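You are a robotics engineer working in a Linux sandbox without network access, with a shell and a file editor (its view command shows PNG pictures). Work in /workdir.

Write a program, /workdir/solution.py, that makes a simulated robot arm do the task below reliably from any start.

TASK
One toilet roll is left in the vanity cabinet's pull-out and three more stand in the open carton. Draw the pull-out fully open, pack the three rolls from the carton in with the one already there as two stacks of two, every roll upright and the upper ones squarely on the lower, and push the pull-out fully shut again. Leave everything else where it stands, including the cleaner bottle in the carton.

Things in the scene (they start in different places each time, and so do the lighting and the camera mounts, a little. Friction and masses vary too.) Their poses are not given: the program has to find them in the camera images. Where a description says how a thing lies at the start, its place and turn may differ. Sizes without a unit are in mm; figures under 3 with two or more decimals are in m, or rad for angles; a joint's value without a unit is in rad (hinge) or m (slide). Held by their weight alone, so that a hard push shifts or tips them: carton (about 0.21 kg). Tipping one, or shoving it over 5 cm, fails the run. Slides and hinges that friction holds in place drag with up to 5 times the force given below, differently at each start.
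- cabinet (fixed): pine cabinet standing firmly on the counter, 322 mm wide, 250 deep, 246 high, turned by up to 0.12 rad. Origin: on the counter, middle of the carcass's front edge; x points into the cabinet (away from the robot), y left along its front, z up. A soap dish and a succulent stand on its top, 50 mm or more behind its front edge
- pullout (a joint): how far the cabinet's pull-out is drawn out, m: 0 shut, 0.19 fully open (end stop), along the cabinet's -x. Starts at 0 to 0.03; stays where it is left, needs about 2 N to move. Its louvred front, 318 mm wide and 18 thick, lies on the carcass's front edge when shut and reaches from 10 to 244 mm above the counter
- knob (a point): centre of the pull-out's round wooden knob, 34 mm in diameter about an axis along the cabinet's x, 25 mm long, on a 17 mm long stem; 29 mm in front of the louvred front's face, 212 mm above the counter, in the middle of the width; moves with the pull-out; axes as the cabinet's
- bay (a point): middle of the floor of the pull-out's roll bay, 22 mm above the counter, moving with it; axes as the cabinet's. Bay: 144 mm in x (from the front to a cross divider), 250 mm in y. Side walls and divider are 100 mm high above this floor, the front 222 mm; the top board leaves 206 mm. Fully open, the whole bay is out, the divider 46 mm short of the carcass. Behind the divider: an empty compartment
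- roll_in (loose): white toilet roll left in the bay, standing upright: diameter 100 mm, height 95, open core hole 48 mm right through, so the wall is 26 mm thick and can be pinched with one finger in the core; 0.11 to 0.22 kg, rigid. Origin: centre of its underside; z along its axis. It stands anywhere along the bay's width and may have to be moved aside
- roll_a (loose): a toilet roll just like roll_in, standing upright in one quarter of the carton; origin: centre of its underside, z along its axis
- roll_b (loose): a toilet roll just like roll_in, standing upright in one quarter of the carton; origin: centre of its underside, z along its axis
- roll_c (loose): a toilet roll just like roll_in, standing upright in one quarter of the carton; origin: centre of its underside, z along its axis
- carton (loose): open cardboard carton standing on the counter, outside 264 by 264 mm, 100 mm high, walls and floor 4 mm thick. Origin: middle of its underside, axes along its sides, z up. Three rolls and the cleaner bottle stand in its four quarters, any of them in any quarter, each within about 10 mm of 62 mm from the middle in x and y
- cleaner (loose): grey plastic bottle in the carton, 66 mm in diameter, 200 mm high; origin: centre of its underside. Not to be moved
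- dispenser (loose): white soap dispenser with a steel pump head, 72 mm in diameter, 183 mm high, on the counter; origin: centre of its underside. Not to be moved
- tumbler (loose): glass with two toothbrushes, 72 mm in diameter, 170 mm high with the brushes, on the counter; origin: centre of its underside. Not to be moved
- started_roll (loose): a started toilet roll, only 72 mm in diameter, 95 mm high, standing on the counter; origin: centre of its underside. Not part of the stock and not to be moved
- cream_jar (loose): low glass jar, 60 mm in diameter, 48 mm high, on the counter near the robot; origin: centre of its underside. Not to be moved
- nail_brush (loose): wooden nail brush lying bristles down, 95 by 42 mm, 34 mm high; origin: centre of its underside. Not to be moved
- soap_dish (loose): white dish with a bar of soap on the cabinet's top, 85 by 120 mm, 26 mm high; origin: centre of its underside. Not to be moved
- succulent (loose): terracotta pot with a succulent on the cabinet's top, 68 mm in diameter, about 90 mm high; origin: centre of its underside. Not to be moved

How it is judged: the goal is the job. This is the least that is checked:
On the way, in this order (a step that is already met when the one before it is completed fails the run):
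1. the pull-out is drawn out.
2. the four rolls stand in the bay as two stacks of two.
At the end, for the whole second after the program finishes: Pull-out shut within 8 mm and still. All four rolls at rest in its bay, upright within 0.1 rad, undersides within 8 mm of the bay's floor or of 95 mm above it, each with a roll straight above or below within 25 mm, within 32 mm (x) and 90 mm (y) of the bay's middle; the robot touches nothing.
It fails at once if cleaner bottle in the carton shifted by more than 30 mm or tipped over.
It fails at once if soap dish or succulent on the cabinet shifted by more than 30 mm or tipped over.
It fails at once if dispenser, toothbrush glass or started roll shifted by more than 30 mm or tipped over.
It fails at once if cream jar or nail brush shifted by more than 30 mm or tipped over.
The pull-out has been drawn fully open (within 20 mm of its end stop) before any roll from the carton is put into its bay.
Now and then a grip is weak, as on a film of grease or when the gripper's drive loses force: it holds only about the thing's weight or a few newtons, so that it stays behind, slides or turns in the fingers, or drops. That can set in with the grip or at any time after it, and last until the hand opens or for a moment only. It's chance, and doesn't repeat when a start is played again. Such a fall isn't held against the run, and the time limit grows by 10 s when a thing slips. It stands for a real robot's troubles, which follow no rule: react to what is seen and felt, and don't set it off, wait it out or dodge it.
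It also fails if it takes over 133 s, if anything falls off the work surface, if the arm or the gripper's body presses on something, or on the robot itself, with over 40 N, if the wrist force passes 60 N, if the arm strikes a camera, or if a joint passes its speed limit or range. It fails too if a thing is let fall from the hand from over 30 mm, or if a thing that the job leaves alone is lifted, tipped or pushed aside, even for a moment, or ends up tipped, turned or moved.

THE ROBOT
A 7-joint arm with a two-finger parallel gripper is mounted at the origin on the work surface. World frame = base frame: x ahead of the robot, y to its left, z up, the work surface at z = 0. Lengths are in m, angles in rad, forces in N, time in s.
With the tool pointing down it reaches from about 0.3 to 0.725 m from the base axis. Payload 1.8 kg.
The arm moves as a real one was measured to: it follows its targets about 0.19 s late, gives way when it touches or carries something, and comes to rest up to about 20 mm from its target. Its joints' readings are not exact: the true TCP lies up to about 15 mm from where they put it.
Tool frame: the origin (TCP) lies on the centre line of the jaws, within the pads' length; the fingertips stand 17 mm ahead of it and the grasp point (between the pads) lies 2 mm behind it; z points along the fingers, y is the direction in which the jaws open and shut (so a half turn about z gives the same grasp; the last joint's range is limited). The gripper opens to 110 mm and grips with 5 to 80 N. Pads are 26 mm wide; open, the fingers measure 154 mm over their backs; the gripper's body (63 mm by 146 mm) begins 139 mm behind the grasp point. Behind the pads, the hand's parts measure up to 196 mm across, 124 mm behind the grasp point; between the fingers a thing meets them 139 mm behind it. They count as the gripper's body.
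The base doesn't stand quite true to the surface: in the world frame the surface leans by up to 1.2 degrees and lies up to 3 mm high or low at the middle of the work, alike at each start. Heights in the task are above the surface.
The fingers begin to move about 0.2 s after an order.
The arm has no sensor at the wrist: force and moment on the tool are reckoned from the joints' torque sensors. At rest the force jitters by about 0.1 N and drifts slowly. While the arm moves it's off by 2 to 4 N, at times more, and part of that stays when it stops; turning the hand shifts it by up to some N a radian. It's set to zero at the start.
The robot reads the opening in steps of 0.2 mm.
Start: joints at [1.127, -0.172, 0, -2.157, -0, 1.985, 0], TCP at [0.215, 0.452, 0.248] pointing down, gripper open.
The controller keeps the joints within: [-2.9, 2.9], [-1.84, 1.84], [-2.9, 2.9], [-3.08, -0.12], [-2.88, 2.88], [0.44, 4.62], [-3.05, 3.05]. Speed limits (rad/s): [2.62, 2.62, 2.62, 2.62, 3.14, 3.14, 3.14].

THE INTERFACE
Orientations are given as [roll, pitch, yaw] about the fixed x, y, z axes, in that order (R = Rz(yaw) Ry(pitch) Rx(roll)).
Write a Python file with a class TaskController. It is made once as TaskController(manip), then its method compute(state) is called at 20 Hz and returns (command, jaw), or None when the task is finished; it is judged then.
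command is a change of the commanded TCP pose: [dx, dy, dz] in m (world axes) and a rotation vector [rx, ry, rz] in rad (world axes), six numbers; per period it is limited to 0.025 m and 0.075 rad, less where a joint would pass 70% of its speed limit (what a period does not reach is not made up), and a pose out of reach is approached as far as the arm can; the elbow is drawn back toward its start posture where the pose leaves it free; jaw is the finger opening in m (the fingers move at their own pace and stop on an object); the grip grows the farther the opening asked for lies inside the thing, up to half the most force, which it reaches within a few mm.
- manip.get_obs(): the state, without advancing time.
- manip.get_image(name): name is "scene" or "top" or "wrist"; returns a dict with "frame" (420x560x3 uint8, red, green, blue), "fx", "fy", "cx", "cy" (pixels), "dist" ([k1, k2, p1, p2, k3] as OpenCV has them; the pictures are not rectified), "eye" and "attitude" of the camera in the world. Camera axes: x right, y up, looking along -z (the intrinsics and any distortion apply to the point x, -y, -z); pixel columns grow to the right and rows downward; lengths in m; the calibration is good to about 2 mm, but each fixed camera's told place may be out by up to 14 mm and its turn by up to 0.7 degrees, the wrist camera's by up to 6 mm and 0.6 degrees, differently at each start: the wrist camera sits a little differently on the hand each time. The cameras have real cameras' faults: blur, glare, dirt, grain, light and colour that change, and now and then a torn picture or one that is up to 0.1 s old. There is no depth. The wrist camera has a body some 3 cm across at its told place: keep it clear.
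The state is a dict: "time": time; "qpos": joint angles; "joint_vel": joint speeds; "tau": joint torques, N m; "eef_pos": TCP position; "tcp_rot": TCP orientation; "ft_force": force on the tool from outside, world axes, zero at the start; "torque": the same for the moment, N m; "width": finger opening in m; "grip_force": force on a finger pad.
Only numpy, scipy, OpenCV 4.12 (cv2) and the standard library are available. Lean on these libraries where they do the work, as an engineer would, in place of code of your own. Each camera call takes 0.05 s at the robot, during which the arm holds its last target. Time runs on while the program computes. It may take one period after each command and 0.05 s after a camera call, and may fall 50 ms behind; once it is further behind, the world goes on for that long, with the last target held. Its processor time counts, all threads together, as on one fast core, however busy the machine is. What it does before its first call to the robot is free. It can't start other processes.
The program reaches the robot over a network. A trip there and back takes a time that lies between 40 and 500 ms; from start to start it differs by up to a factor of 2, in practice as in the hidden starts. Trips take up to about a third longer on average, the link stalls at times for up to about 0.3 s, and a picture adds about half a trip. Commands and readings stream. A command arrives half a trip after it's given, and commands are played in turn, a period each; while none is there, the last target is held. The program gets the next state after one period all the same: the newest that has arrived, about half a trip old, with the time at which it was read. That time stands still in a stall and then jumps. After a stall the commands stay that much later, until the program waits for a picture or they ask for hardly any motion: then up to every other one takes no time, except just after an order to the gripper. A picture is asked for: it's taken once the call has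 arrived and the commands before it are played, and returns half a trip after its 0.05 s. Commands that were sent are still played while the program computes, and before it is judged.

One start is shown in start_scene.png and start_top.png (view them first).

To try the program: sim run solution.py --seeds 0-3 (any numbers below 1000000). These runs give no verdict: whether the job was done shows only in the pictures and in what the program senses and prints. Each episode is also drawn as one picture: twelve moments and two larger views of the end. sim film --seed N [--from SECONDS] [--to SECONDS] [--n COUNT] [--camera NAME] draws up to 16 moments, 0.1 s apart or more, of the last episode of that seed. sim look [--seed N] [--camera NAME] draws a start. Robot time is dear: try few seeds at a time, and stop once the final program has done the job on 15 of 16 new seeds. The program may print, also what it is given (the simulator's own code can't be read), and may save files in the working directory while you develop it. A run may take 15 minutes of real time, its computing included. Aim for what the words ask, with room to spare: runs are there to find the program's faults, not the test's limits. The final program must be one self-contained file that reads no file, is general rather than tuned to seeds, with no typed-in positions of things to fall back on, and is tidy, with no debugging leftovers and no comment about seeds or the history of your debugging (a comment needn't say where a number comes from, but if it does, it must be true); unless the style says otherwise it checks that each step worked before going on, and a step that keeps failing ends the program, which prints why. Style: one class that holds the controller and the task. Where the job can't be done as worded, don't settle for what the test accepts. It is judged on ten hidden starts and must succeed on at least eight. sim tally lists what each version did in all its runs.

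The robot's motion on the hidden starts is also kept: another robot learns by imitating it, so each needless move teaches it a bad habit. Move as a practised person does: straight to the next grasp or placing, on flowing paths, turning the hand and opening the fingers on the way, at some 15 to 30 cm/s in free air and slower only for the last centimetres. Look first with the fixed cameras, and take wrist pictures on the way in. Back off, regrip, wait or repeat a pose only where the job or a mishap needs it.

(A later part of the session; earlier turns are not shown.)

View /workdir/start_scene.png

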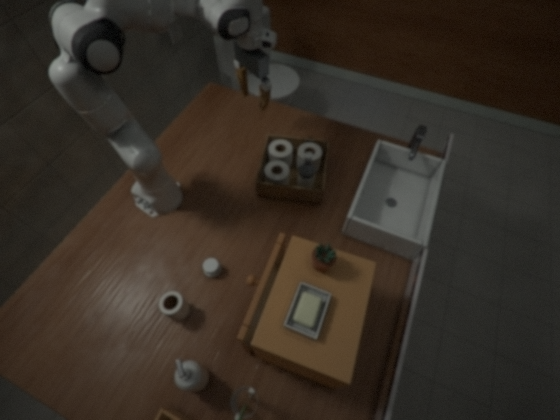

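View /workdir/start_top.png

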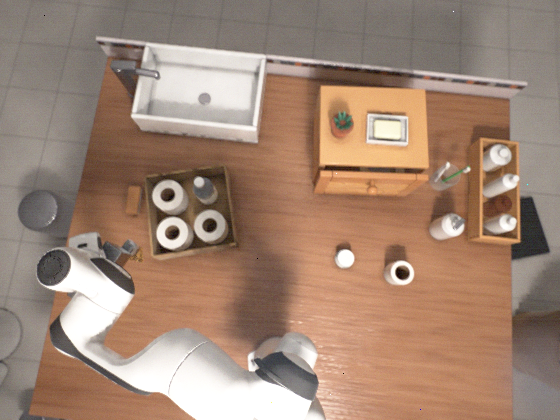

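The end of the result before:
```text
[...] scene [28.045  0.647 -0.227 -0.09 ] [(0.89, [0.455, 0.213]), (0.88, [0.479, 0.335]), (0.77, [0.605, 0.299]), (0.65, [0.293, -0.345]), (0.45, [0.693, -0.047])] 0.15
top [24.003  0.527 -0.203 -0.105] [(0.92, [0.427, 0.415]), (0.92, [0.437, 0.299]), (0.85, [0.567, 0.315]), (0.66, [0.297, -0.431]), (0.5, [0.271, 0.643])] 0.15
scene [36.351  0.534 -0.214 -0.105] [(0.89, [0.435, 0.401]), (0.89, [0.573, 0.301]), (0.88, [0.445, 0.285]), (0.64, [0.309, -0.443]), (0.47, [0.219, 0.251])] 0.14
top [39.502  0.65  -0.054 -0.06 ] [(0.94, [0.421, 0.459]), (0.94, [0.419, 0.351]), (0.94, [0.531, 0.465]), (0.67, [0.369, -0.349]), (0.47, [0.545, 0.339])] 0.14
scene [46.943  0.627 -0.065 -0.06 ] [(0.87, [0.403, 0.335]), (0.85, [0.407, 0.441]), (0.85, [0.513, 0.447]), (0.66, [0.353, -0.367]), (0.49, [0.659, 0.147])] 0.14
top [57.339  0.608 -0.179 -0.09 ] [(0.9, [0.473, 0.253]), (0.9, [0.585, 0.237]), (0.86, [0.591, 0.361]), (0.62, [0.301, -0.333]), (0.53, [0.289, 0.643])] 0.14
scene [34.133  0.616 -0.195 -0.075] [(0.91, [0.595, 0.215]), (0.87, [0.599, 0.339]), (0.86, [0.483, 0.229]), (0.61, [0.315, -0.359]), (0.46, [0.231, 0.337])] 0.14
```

```bash
cd /workdir; cat > probe2.py <<'E'
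import numpy as np, pickle, time, os, sys, cv2
from scipy.spatial.transform import Rotation as Rot
E
sed -n '3,/^if __name__/p' v0.py | head -n -1 >> probe2.py; cat >> probe2.py <<'E'
def down(y): return Rot.from_euler('xyz',[np.pi,0,y])
class TaskController:
    def __init__(s, m):
        s.m=m; s.g=s.run(); s.log=[]; s.ims=[]; s.jaw=.11
        s.p=np.array([.215,.452,.248]); s.R=down(1.127)
    def compute(s, st):
        s.st=st
        r=next(s.g,None)
        if r is None:
            pickle.dump((s.log,s.ims),open(f'/workdir/data/m{time.time():.3f}_{os.getpid()}.pk','wb')); return None
        p,R=r
        c=np.r_[p-s.p,(R*s.R.inv()).as_rotvec()]; s.p,s.R=p,R
        s.log.append((st,p,R.as_rotvec(),s.jaw))
        return c,s.jaw
    def go(s,p,y,T,w=1.0):
        p0,R0=s.p,s.R; rv=(down(y)*R0.inv()).as_rotvec(); n=int(T*20)
        for i in range(1,n+1):
            u=i/n;u=u**3*(10-15*u+6*u*u)
            yield p0+u*(np.array(p)-p0),Rot.from_rotvec(u*rv)*R0
        for i in range(int(w*20)): yield s.p,s.R
    def pic(s,n='wrist'):
        im=s.m.get_image(n); s.ims.append((n,im,s.m.get_obs(),len(s.log))); return im
    def run(s):
        t=s.pic('top'); s.pic()
        _,c,y=cabinet(t); r=rings(t)
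        k=c-.05*np.array([np.cos(y),np.sin(y)])
        yield from s.go([.25,.42,.34],1.0,.7,0)
        yield from s.go([*k,.34],y,2.5); s.pic()
        yield from s.go([*k,.29],y,.8); s.pic()
        s.jaw=.05
        for d in ([.003,0,0],[.003,0,0],[.003,0,0],[-.003,0,0],[-.003,0,0],[-.003,0,0],[-.01,0,0],[0,.005,0],[0,.005,0],[0,-.005,0],[0,-.005,0],[0,0,.005],[0,0,.005],[0,0,-.005],[0,0,-.005]):
            yield from s.go(s.p+d,y,.2,.6)
        s.pic()
        yield from s.go(s.p+[-.19,0,0],y,1.5)
        yield from s.go([*r[0][1],.28],.4,2); s.pic()
        yield from s.go([*r[0][1],.28],-.6,1.2); s.pic()
        yield from s.go([*r[0][1],.28],1.4,2); s.pic()
        s.jaw=0
        yield from s.go([*r[0][1],.23],1.4,.6); s.pic()
E
sim run probe2.py --seeds 0-1
cat > plot.py <<'E'
import numpy as np,cv2
def plot(series,name,w=1600,h=200):
    im=np.full((h*len(series),w,3),255,np.uint8)
    for k,(lab,t,Y) in enumerate(series):
        Y=np.array(Y).reshape(len(t),-1);lo,hi=Y.min(),Y.max()+1e-9
        f=lambda y:(k*h+h-8-(y-lo)/(hi-lo)*(h-16))
        x=(t-t[0])/(t[-1]-t[0])*(w-1)
        for s in range(int(t[0])+1,int(t[-1])+1):
            xx=int((s-t[0])/(t[-1]-t[0])*(w-1));cv2.line(im,(xx,k*h),(xx,k*h+h),(235,)*3);cv2.putText(im,str(s),(xx,k*h+h-2),0,.3,(0,0,0))
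        cv2.line(im,(0,int(f(0))),(w,int(f(0))),(180,)*3);cv2.line(im,(0,k*h),(w,k*h),(0,)*3)
        for j in range(Y.shape[1]): cv2.polylines(im,[np.c_[x,f(Y[:,j])].astype(np.int32)],False,[(0,0,255),(0,160,0),(255,0,0),(0,0,0),(200,0,200),(0,180,220),(200,200,0)][j],1,16)
        cv2.putText(im,f'{lab} [{lo:.4g},{hi:.4g}]',(5,k*h+14),0,.5,(0,0,0))
    cv2.imwrite(name,im)
E
cat > a1.py <<'E'
import pickle,glob,numpy as np,cv2
from plot import plot
from scipy.spatial.transform import Rotation as Rot
np.set_printoptions(precision=1,suppress=True,linewidth=150)
S=[];I=[]
for f in sorted(glob.glob('data/m*.pk')):
    log,ims=pickle.load(open(f,'rb'))
    t=np.arange(len(log))*.05
    P=np.array([l[0]['eef_pos'] for l in log]);C=np.array([l[1] for l in log])
    E=np.array([(Rot.from_euler('xyz',l[0]['tcp_rot'])*Rot.from_rotvec(l[2]).inv()).as_rotvec() for l in log])
    L=11
    Cd=np.vstack([C[[0]*L],C[:-L]])
    S+=[('err',t,np.clip(P-Cd,-.025,.025)),('rot',t,np.clip(E,-.05,.05)),('F',t,[l[0]['ft_force'] for l in log]),('dt',t,[l[0]['time'] for l in log]-t)]
    for i in range(1,len(log)-1):
        if np.allclose(C[i],C[i-1],atol=1e-9) and not np.allclose(C[i],C[i+1],atol=1e-9): print(i,C[i]*1e3,(P[i+2]-C[i])*1e3,E[i]*1e3,log[i][0]['ft_force'])
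    I+=[im['frame'][:,:,::-1] for n,im,o,k in ims if n=='wrist']
plot(S,'pics/pl.png')
cv2.imwrite('pics/m.png',np.vstack([np.hstack(I[i:i+4]) for i in range(0,16,4)]))
E
python3 a1.py
```

View /workdir/pics/pl.png

View /workdir/pics/m.png

```text
seed 0: ran (38.06 s, 0.16 s of it while the program computed)
  peaks (forces smoothed over 0.04 s; joint_speed as a share of its limit): {'wrist_N': 2.16, 'joint_speed': 0.48}
seed 1: ran (37.51 s, 0.14 s of it while the program computed)
  peaks (forces smoothed over 0.04 s; joint_speed as a share of its limit): {'wrist_N': 2.17, 'joint_speed': 0.47}
seed 0 drawn, picture: /workdir/pics/film_14_0.png
seed 1 drawn, picture: /workdir/pics/film_14_1.png
2 run
83 [632.5 -69.6 340. ] [-1.4  2.8 -9.6] [-0.1  0.1  5. ] [ 2.9 -4.9 -1.1]
119 [632.5 -69.6 290. ] [-3.3  2.4 -8.5] [13.2 23.   9.3] [ 6.1 -4.5 -1.8]
135 [635.5 -69.6 290. ] [-6.   3.  -8.7] [14.4 23.1  9.7] [ 5.5 -4.4 -0.3]
151 [638.5 -69.6 290. ] [-8.6  3.4 -9. ] [15.1 23.   9.9] [ 5.6 -4.9 -0.1]
167 [641.5 -69.6 290. ] [-10.3   3.7  -7.5] [15.2 20.9 10.1] [ 5.3 -4.4 -0.2]
183 [638.5 -69.6 290. ] [-7.1  3.3 -7.2] [14.7 19.  10.1] [ 4.7 -4.7 -1.5]
199 [635.5 -69.6 290. ] [-4.2  2.8 -7.3] [14.4 19.3  9.8] [ 5.5 -4.6 -1.9]
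215 [632.5 -69.6 290. ] [-1.3  2.4 -7.4] [14.2 19.4  9.6] [ 5.4 -5.  -1.6]
231 [622.5 -69.6 290. ] [ 3.   1.9 -8.3] [14.6 22.9  8.7] [ 4.3 -4.2 -1.2]
247 [622.5 -64.6 290. ] [-0.2  2.2 -7.9] [16.  24.1  9. ] [ 4.2 -5.5 -0.9]
263 [622.5 -59.6 290. ] [-0.2  1.7 -7.8] [16.5 24.2  8.9] [ 5.8 -4.  -0.8]
279 [622.5 -64.6 290. ] [-0.6  3.8 -7.8] [15.3 24.   7.1] [ 5.3 -3.1 -1.9]
295 [622.5 -69.6 290. ] [-1.   4.  -7.8] [14.7 23.9  0.3] [ 3.7 -3.8 -2. ]
311 [622.5 -69.6 295. ] [-0.9  3.4 -9.9] [14.6 21.8 -3.4] [ 4.  -5.8 -1.9]
327 [622.5 -69.6 300. ] [ -0.6   3.3 -11.5] [14.  15.8 -3.4] [ 5.  -7.1 -2.1]
343 [622.5 -69.6 295. ] [-0.6  3.3 -5.6] [13.6 12.3 -3.4] [ 5.3 -6.2 -2.2]
359 [622.5 -69.6 290. ] [-3.8  3.6 -5.4] [14.  16.9 -3.4] [ 6.8 -5.9 -2. ]
409 [432.5 -69.6 290. ] [-2.6  5.9 -5.3] [ 14.3  27.3 -15.3] [ 3.1 -4.2 -0.6]
573 [441. 309. 280.] [-8.1 -2.5 -7.2] [   4.    14.  -172.2] [-1.4  1.3  0.6]
83 [519.4 -93.9 340. ] [-7.9 -1.7 -7.8] [-11.5  10.7 -11.6] [-2.9  1.4  1.9]
119 [519.4 -93.9 290. ] [-5.8 -2.9 -5. ] [-14.8  26.9 -12.7] [-4.   0.1  1.6]
135 [522.4 -93.9 290. ] [-8.2 -2.1 -4.7] [-13.9  24.4 -12.4] [-3.6 -0.4  2.3]
151 [525.4 -93.9 290. ] [-10.2  -1.7  -5.3] [-13.4  22.6 -12.3] [-4.1 -0.6  1.9]
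167 [528.4 -93.9 290. ] [-11.9  -1.3  -6.7] [-13.3  22.1 -12.2] [-2.5 -0.2  1.8]
183 [525.4 -93.9 290. ] [-8.6 -2.1 -6.8] [-13.9  22.4 -12.3] [-1.8 -0.4  0.8]
199 [522.4 -93.9 290. ] [-5.7 -2.7 -6.8] [-14.2  22.5 -12.4] [-2.3 -1.   1.2]
215 [519.4 -93.9 290. ] [-2.8 -3.2 -6.7] [-14.3  22.4 -12.5] [-2.7 -0.4  1.6]
231 [509.4 -93.9 290. ] [ 1.6 -4.1 -7.3] [-13.6  24.7 -12.5] [-2.5  0.3  1.2]
247 [509.4 -88.9 290. ] [-0.1 -3.9 -7. ] [-12.6  25.1  -8.4] [-3.   0.8  0.4]
263 [509.4 -83.9 290. ] [-0.1 -4.2 -7. ] [-11.5  25.1  -0.3] [-4.6 -0.2 -1.3]
279 [509.4 -88.9 290. ] [-1.  -2.8 -7. ] [-11.5  25.1  -1.8] [-4.7 -0.2 -0.3]
295 [509.4 -93.9 290. ] [-1.7 -1.8 -7. ] [-11.4  25.1  -9.7] [-4.8  2.2  0.1]
311 [509.4 -93.9 295. ] [-1.7 -2.3 -9.8] [-11.7  22.9 -12.3] [-4.4  1.6 -0.4]
327 [509.4 -93.9 300. ] [ -1.4  -2.5 -11.8] [-12.6  17.  -12.4] [-3.6 -0.6  0.1]
343 [509.4 -93.9 295. ] [-1.4 -2.8 -5.7] [-13.1  13.2 -12.6] [-2.9 -2.2  0.1]
359 [509.4 -93.9 290. ] [-4.2 -2.4 -4.4] [-12.6  16.9 -12.6] [-2.4 -0.9 -1.3]
409 [319.4 -93.9 290. ] [ 2.1  3.4 -5.2] [  9.5   8.1 -12.9] [-2.4  1.7  0.6]
573 [399. 239. 280.] [-10.9  -3.9  -6.9] [  -2.9   21.7 -171.8] [-0.7  1.2  0.8]
```

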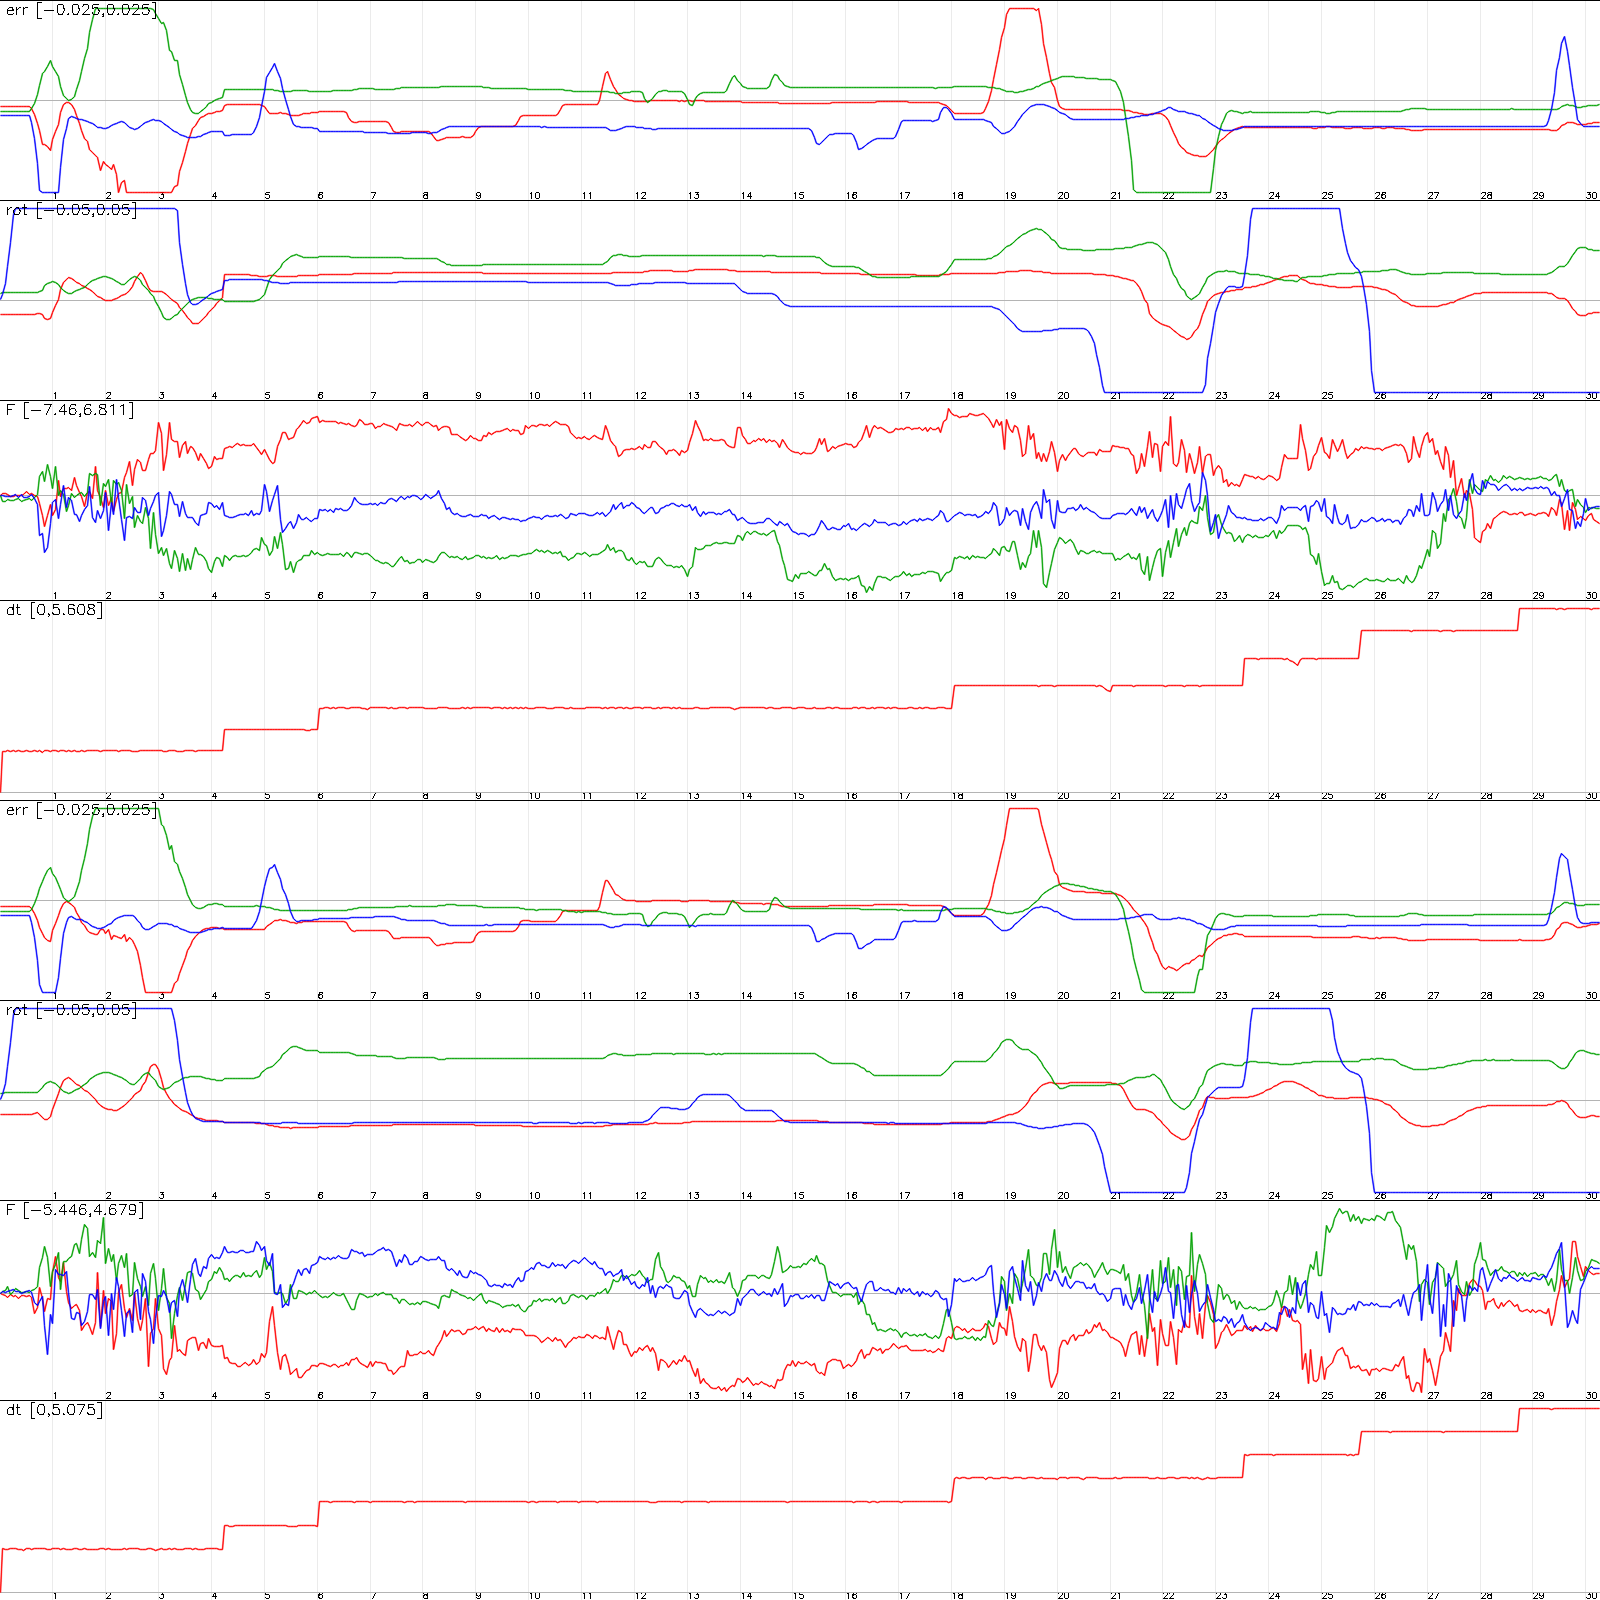

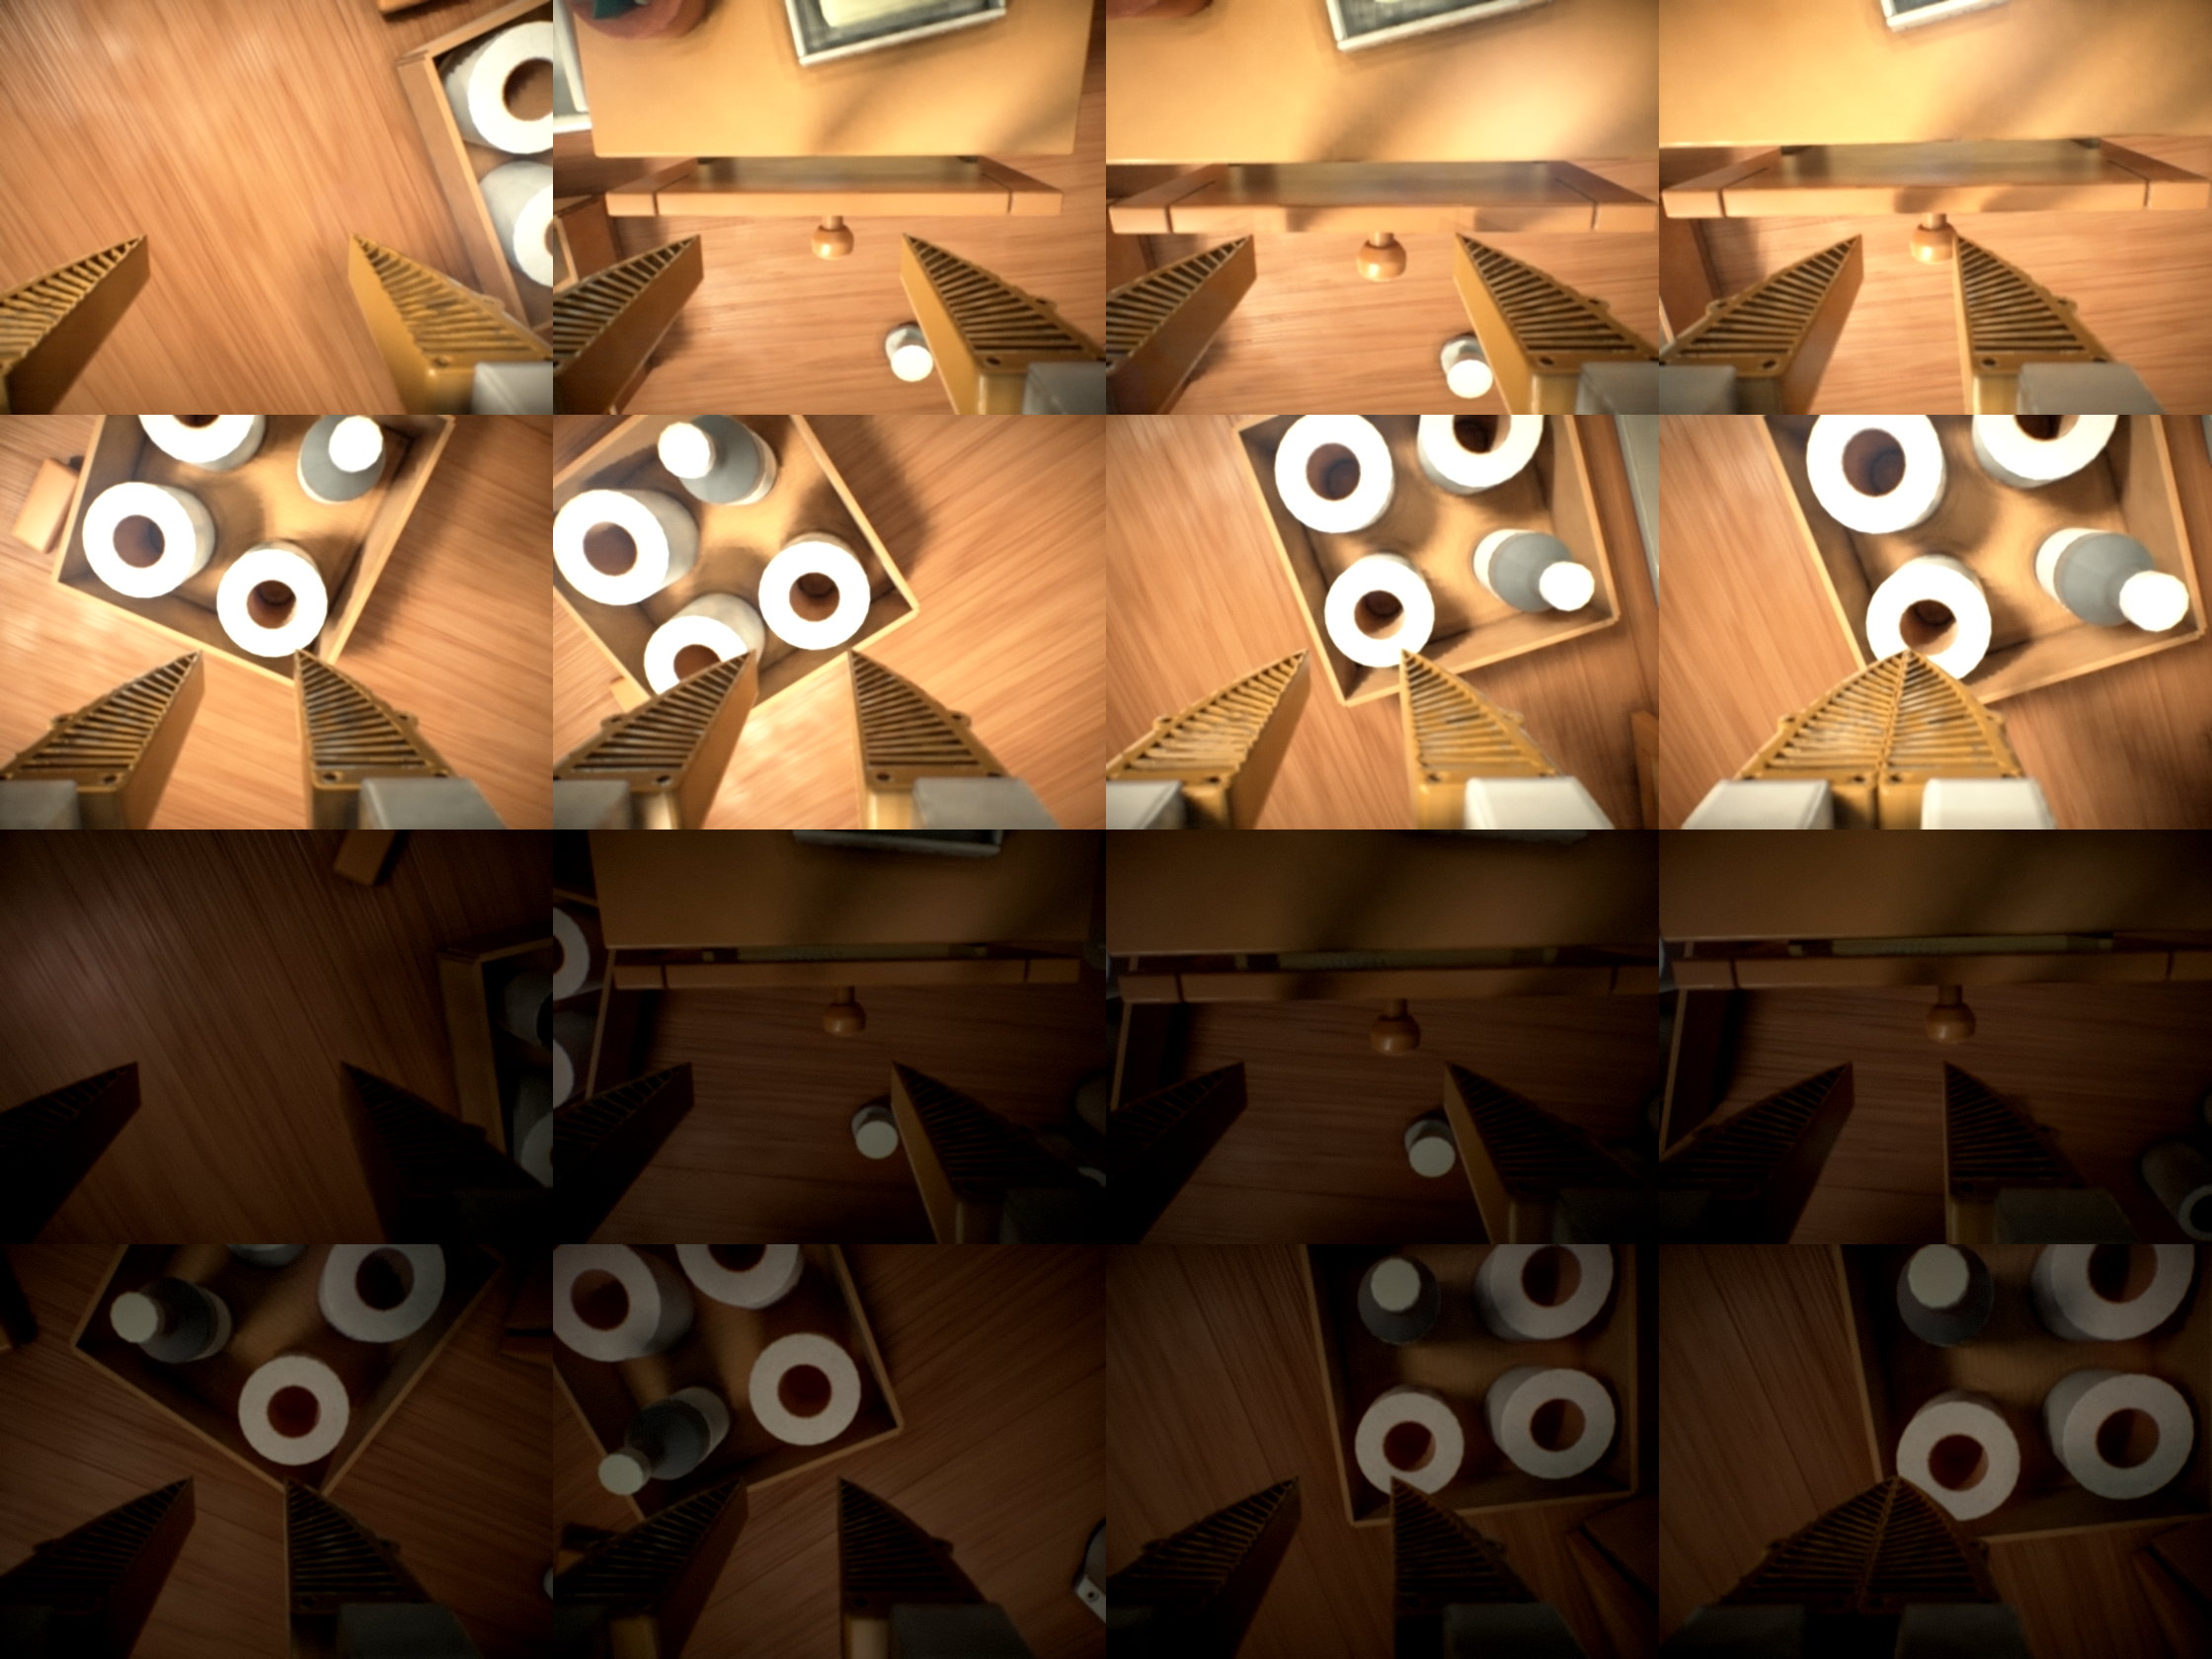

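```bash
cd /workdir; cat > kin.py <<'E'
import numpy as np
from scipy.spatial.transform import Rotation as Rot
DH=[(0,.333,0),(0,0,-np.pi/2),(0,.316,np.pi/2),(.0825,0,np.pi/2),(-.0825,.384,-np.pi/2),(0,0,np.pi/2),(.088,0,np.pi/2)]
Q0=np.array([1.127,-.172,0,-2.157,0,1.985,0])
def fk(q,L=.107):
    T=np.eye(4);Z=[];O=[]
    for (a,d,al),t in zip(DH,q):
        ca,sa,c,s=np.cos(al),np.sin(al),np.cos(t),np.sin(t)
        T=T@np.array([[c,-s,0,a],[s*ca,c*ca,-sa,-sa*d],[s*sa,c*sa,ca,ca*d],[0,0,0,1]]);Z.append(T[:3,2]);O.append(T[:3,3])
    p=T[:3,3]+L*T[:3,2];Z=np.array(Z)
    return p,T[:3,:3],np.vstack([np.cross(Z,p-np.array(O)).T,Z.T])
E
cat > a2.py <<'E'
import pickle,glob,numpy as np,cv2
from plot import plot
from kin import *
np.set_printoptions(precision=4,suppress=True,linewidth=150)
S=[]
for f in sorted(glob.glob('data/m*.pk')):
    log,ims=pickle.load(open(f,'rb'))
    for i in (0,100,500):
        st=log[i][0];p,R,J=fk(st['qpos'],0);o=R.T@(st['eef_pos']-p);print(o,Rot.from_matrix(R.T@Rot.from_euler('xyz',st['tcp_rot']).as_matrix()).as_rotvec())
    L=o[2];print(fk(Q0,L)[0])
    for n,im,st,k in ims[1:5]:
        R=Rot.from_euler('xyz',st['tcp_rot']);print(R.inv().apply(im['eye']-st['eef_pos']),(R.inv()*Rot.from_euler('xyz',im['attitude'])).as_rotvec())
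    log=log[:510]
    q=Q0.copy();QT=[]
    for st,p,rv,_ in log:
        for it in range(3):
            pp,R,J=fk(q,L);e=np.r_[p-pp,(Rot.from_rotvec(rv)*Rot.from_matrix(R).inv()).as_rotvec()]
            Ji=np.linalg.pinv(J);q=q+Ji@e+.05*(np.eye(7)-Ji@J)@(Q0-q)
        QT.append(q)
    QT=np.array(QT);Q=np.array([l[0]['qpos'] for l in log]);t=np.arange(len(log))*.05
    D=14;Qd=np.vstack([QT[[0]*D],QT[:-D]])
    S+=[('q135',t,np.c_[Q[:,[0,2,4]],Qd[:,[0,2,4]]]),('e1357',t,np.clip((Q-Qd)[:,::2],-.03,.03)),('e246',t,np.clip((Q-Qd)[:,1::2],-.03,.03)),('v246',t,np.clip(np.gradient(Qd[:,1::2],axis=0)*20,-.1,.1))]
plot(S,'pics/pl.png')
E
python3 a2.py
```

View /workdir/pics/pl.png

```text
[-0.     -0.      0.3313] [ 0. -0. -0.]
[ 0.     -0.      0.3313] [ 0. -0.  0.]
[-0.     -0.      0.3313] [ 0. -0. -0.]
[0.2147 0.4515 0.2481]
[ 0.0781  0.0192 -0.2053] [2.0961 2.0957 0.2489]
[ 0.0777  0.0192 -0.2055] [2.0948 2.0965 0.2479]
[ 0.078   0.0192 -0.2055] [2.096  2.0956 0.2485]
[ 0.0781  0.0193 -0.2053] [2.096  2.0957 0.249 ]
[-0.     -0.      0.3313] [ 0. -0. -0.]
[ 0.     -0.      0.3313] [ 0.  0. -0.]
[-0.     -0.      0.3313] [ 0. -0. -0.]
[0.2147 0.4515 0.2481]
[ 0.0781  0.0192 -0.2053] [2.0961 2.0957 0.2489]
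[ 0.0781  0.0192 -0.2054] [2.0964 2.0959 0.2488]
[ 0.0781  0.0192 -0.2051] [2.0959 2.0956 0.2491]
[ 0.0781  0.0192 -0.2053] [2.096  2.0957 0.2489]
```

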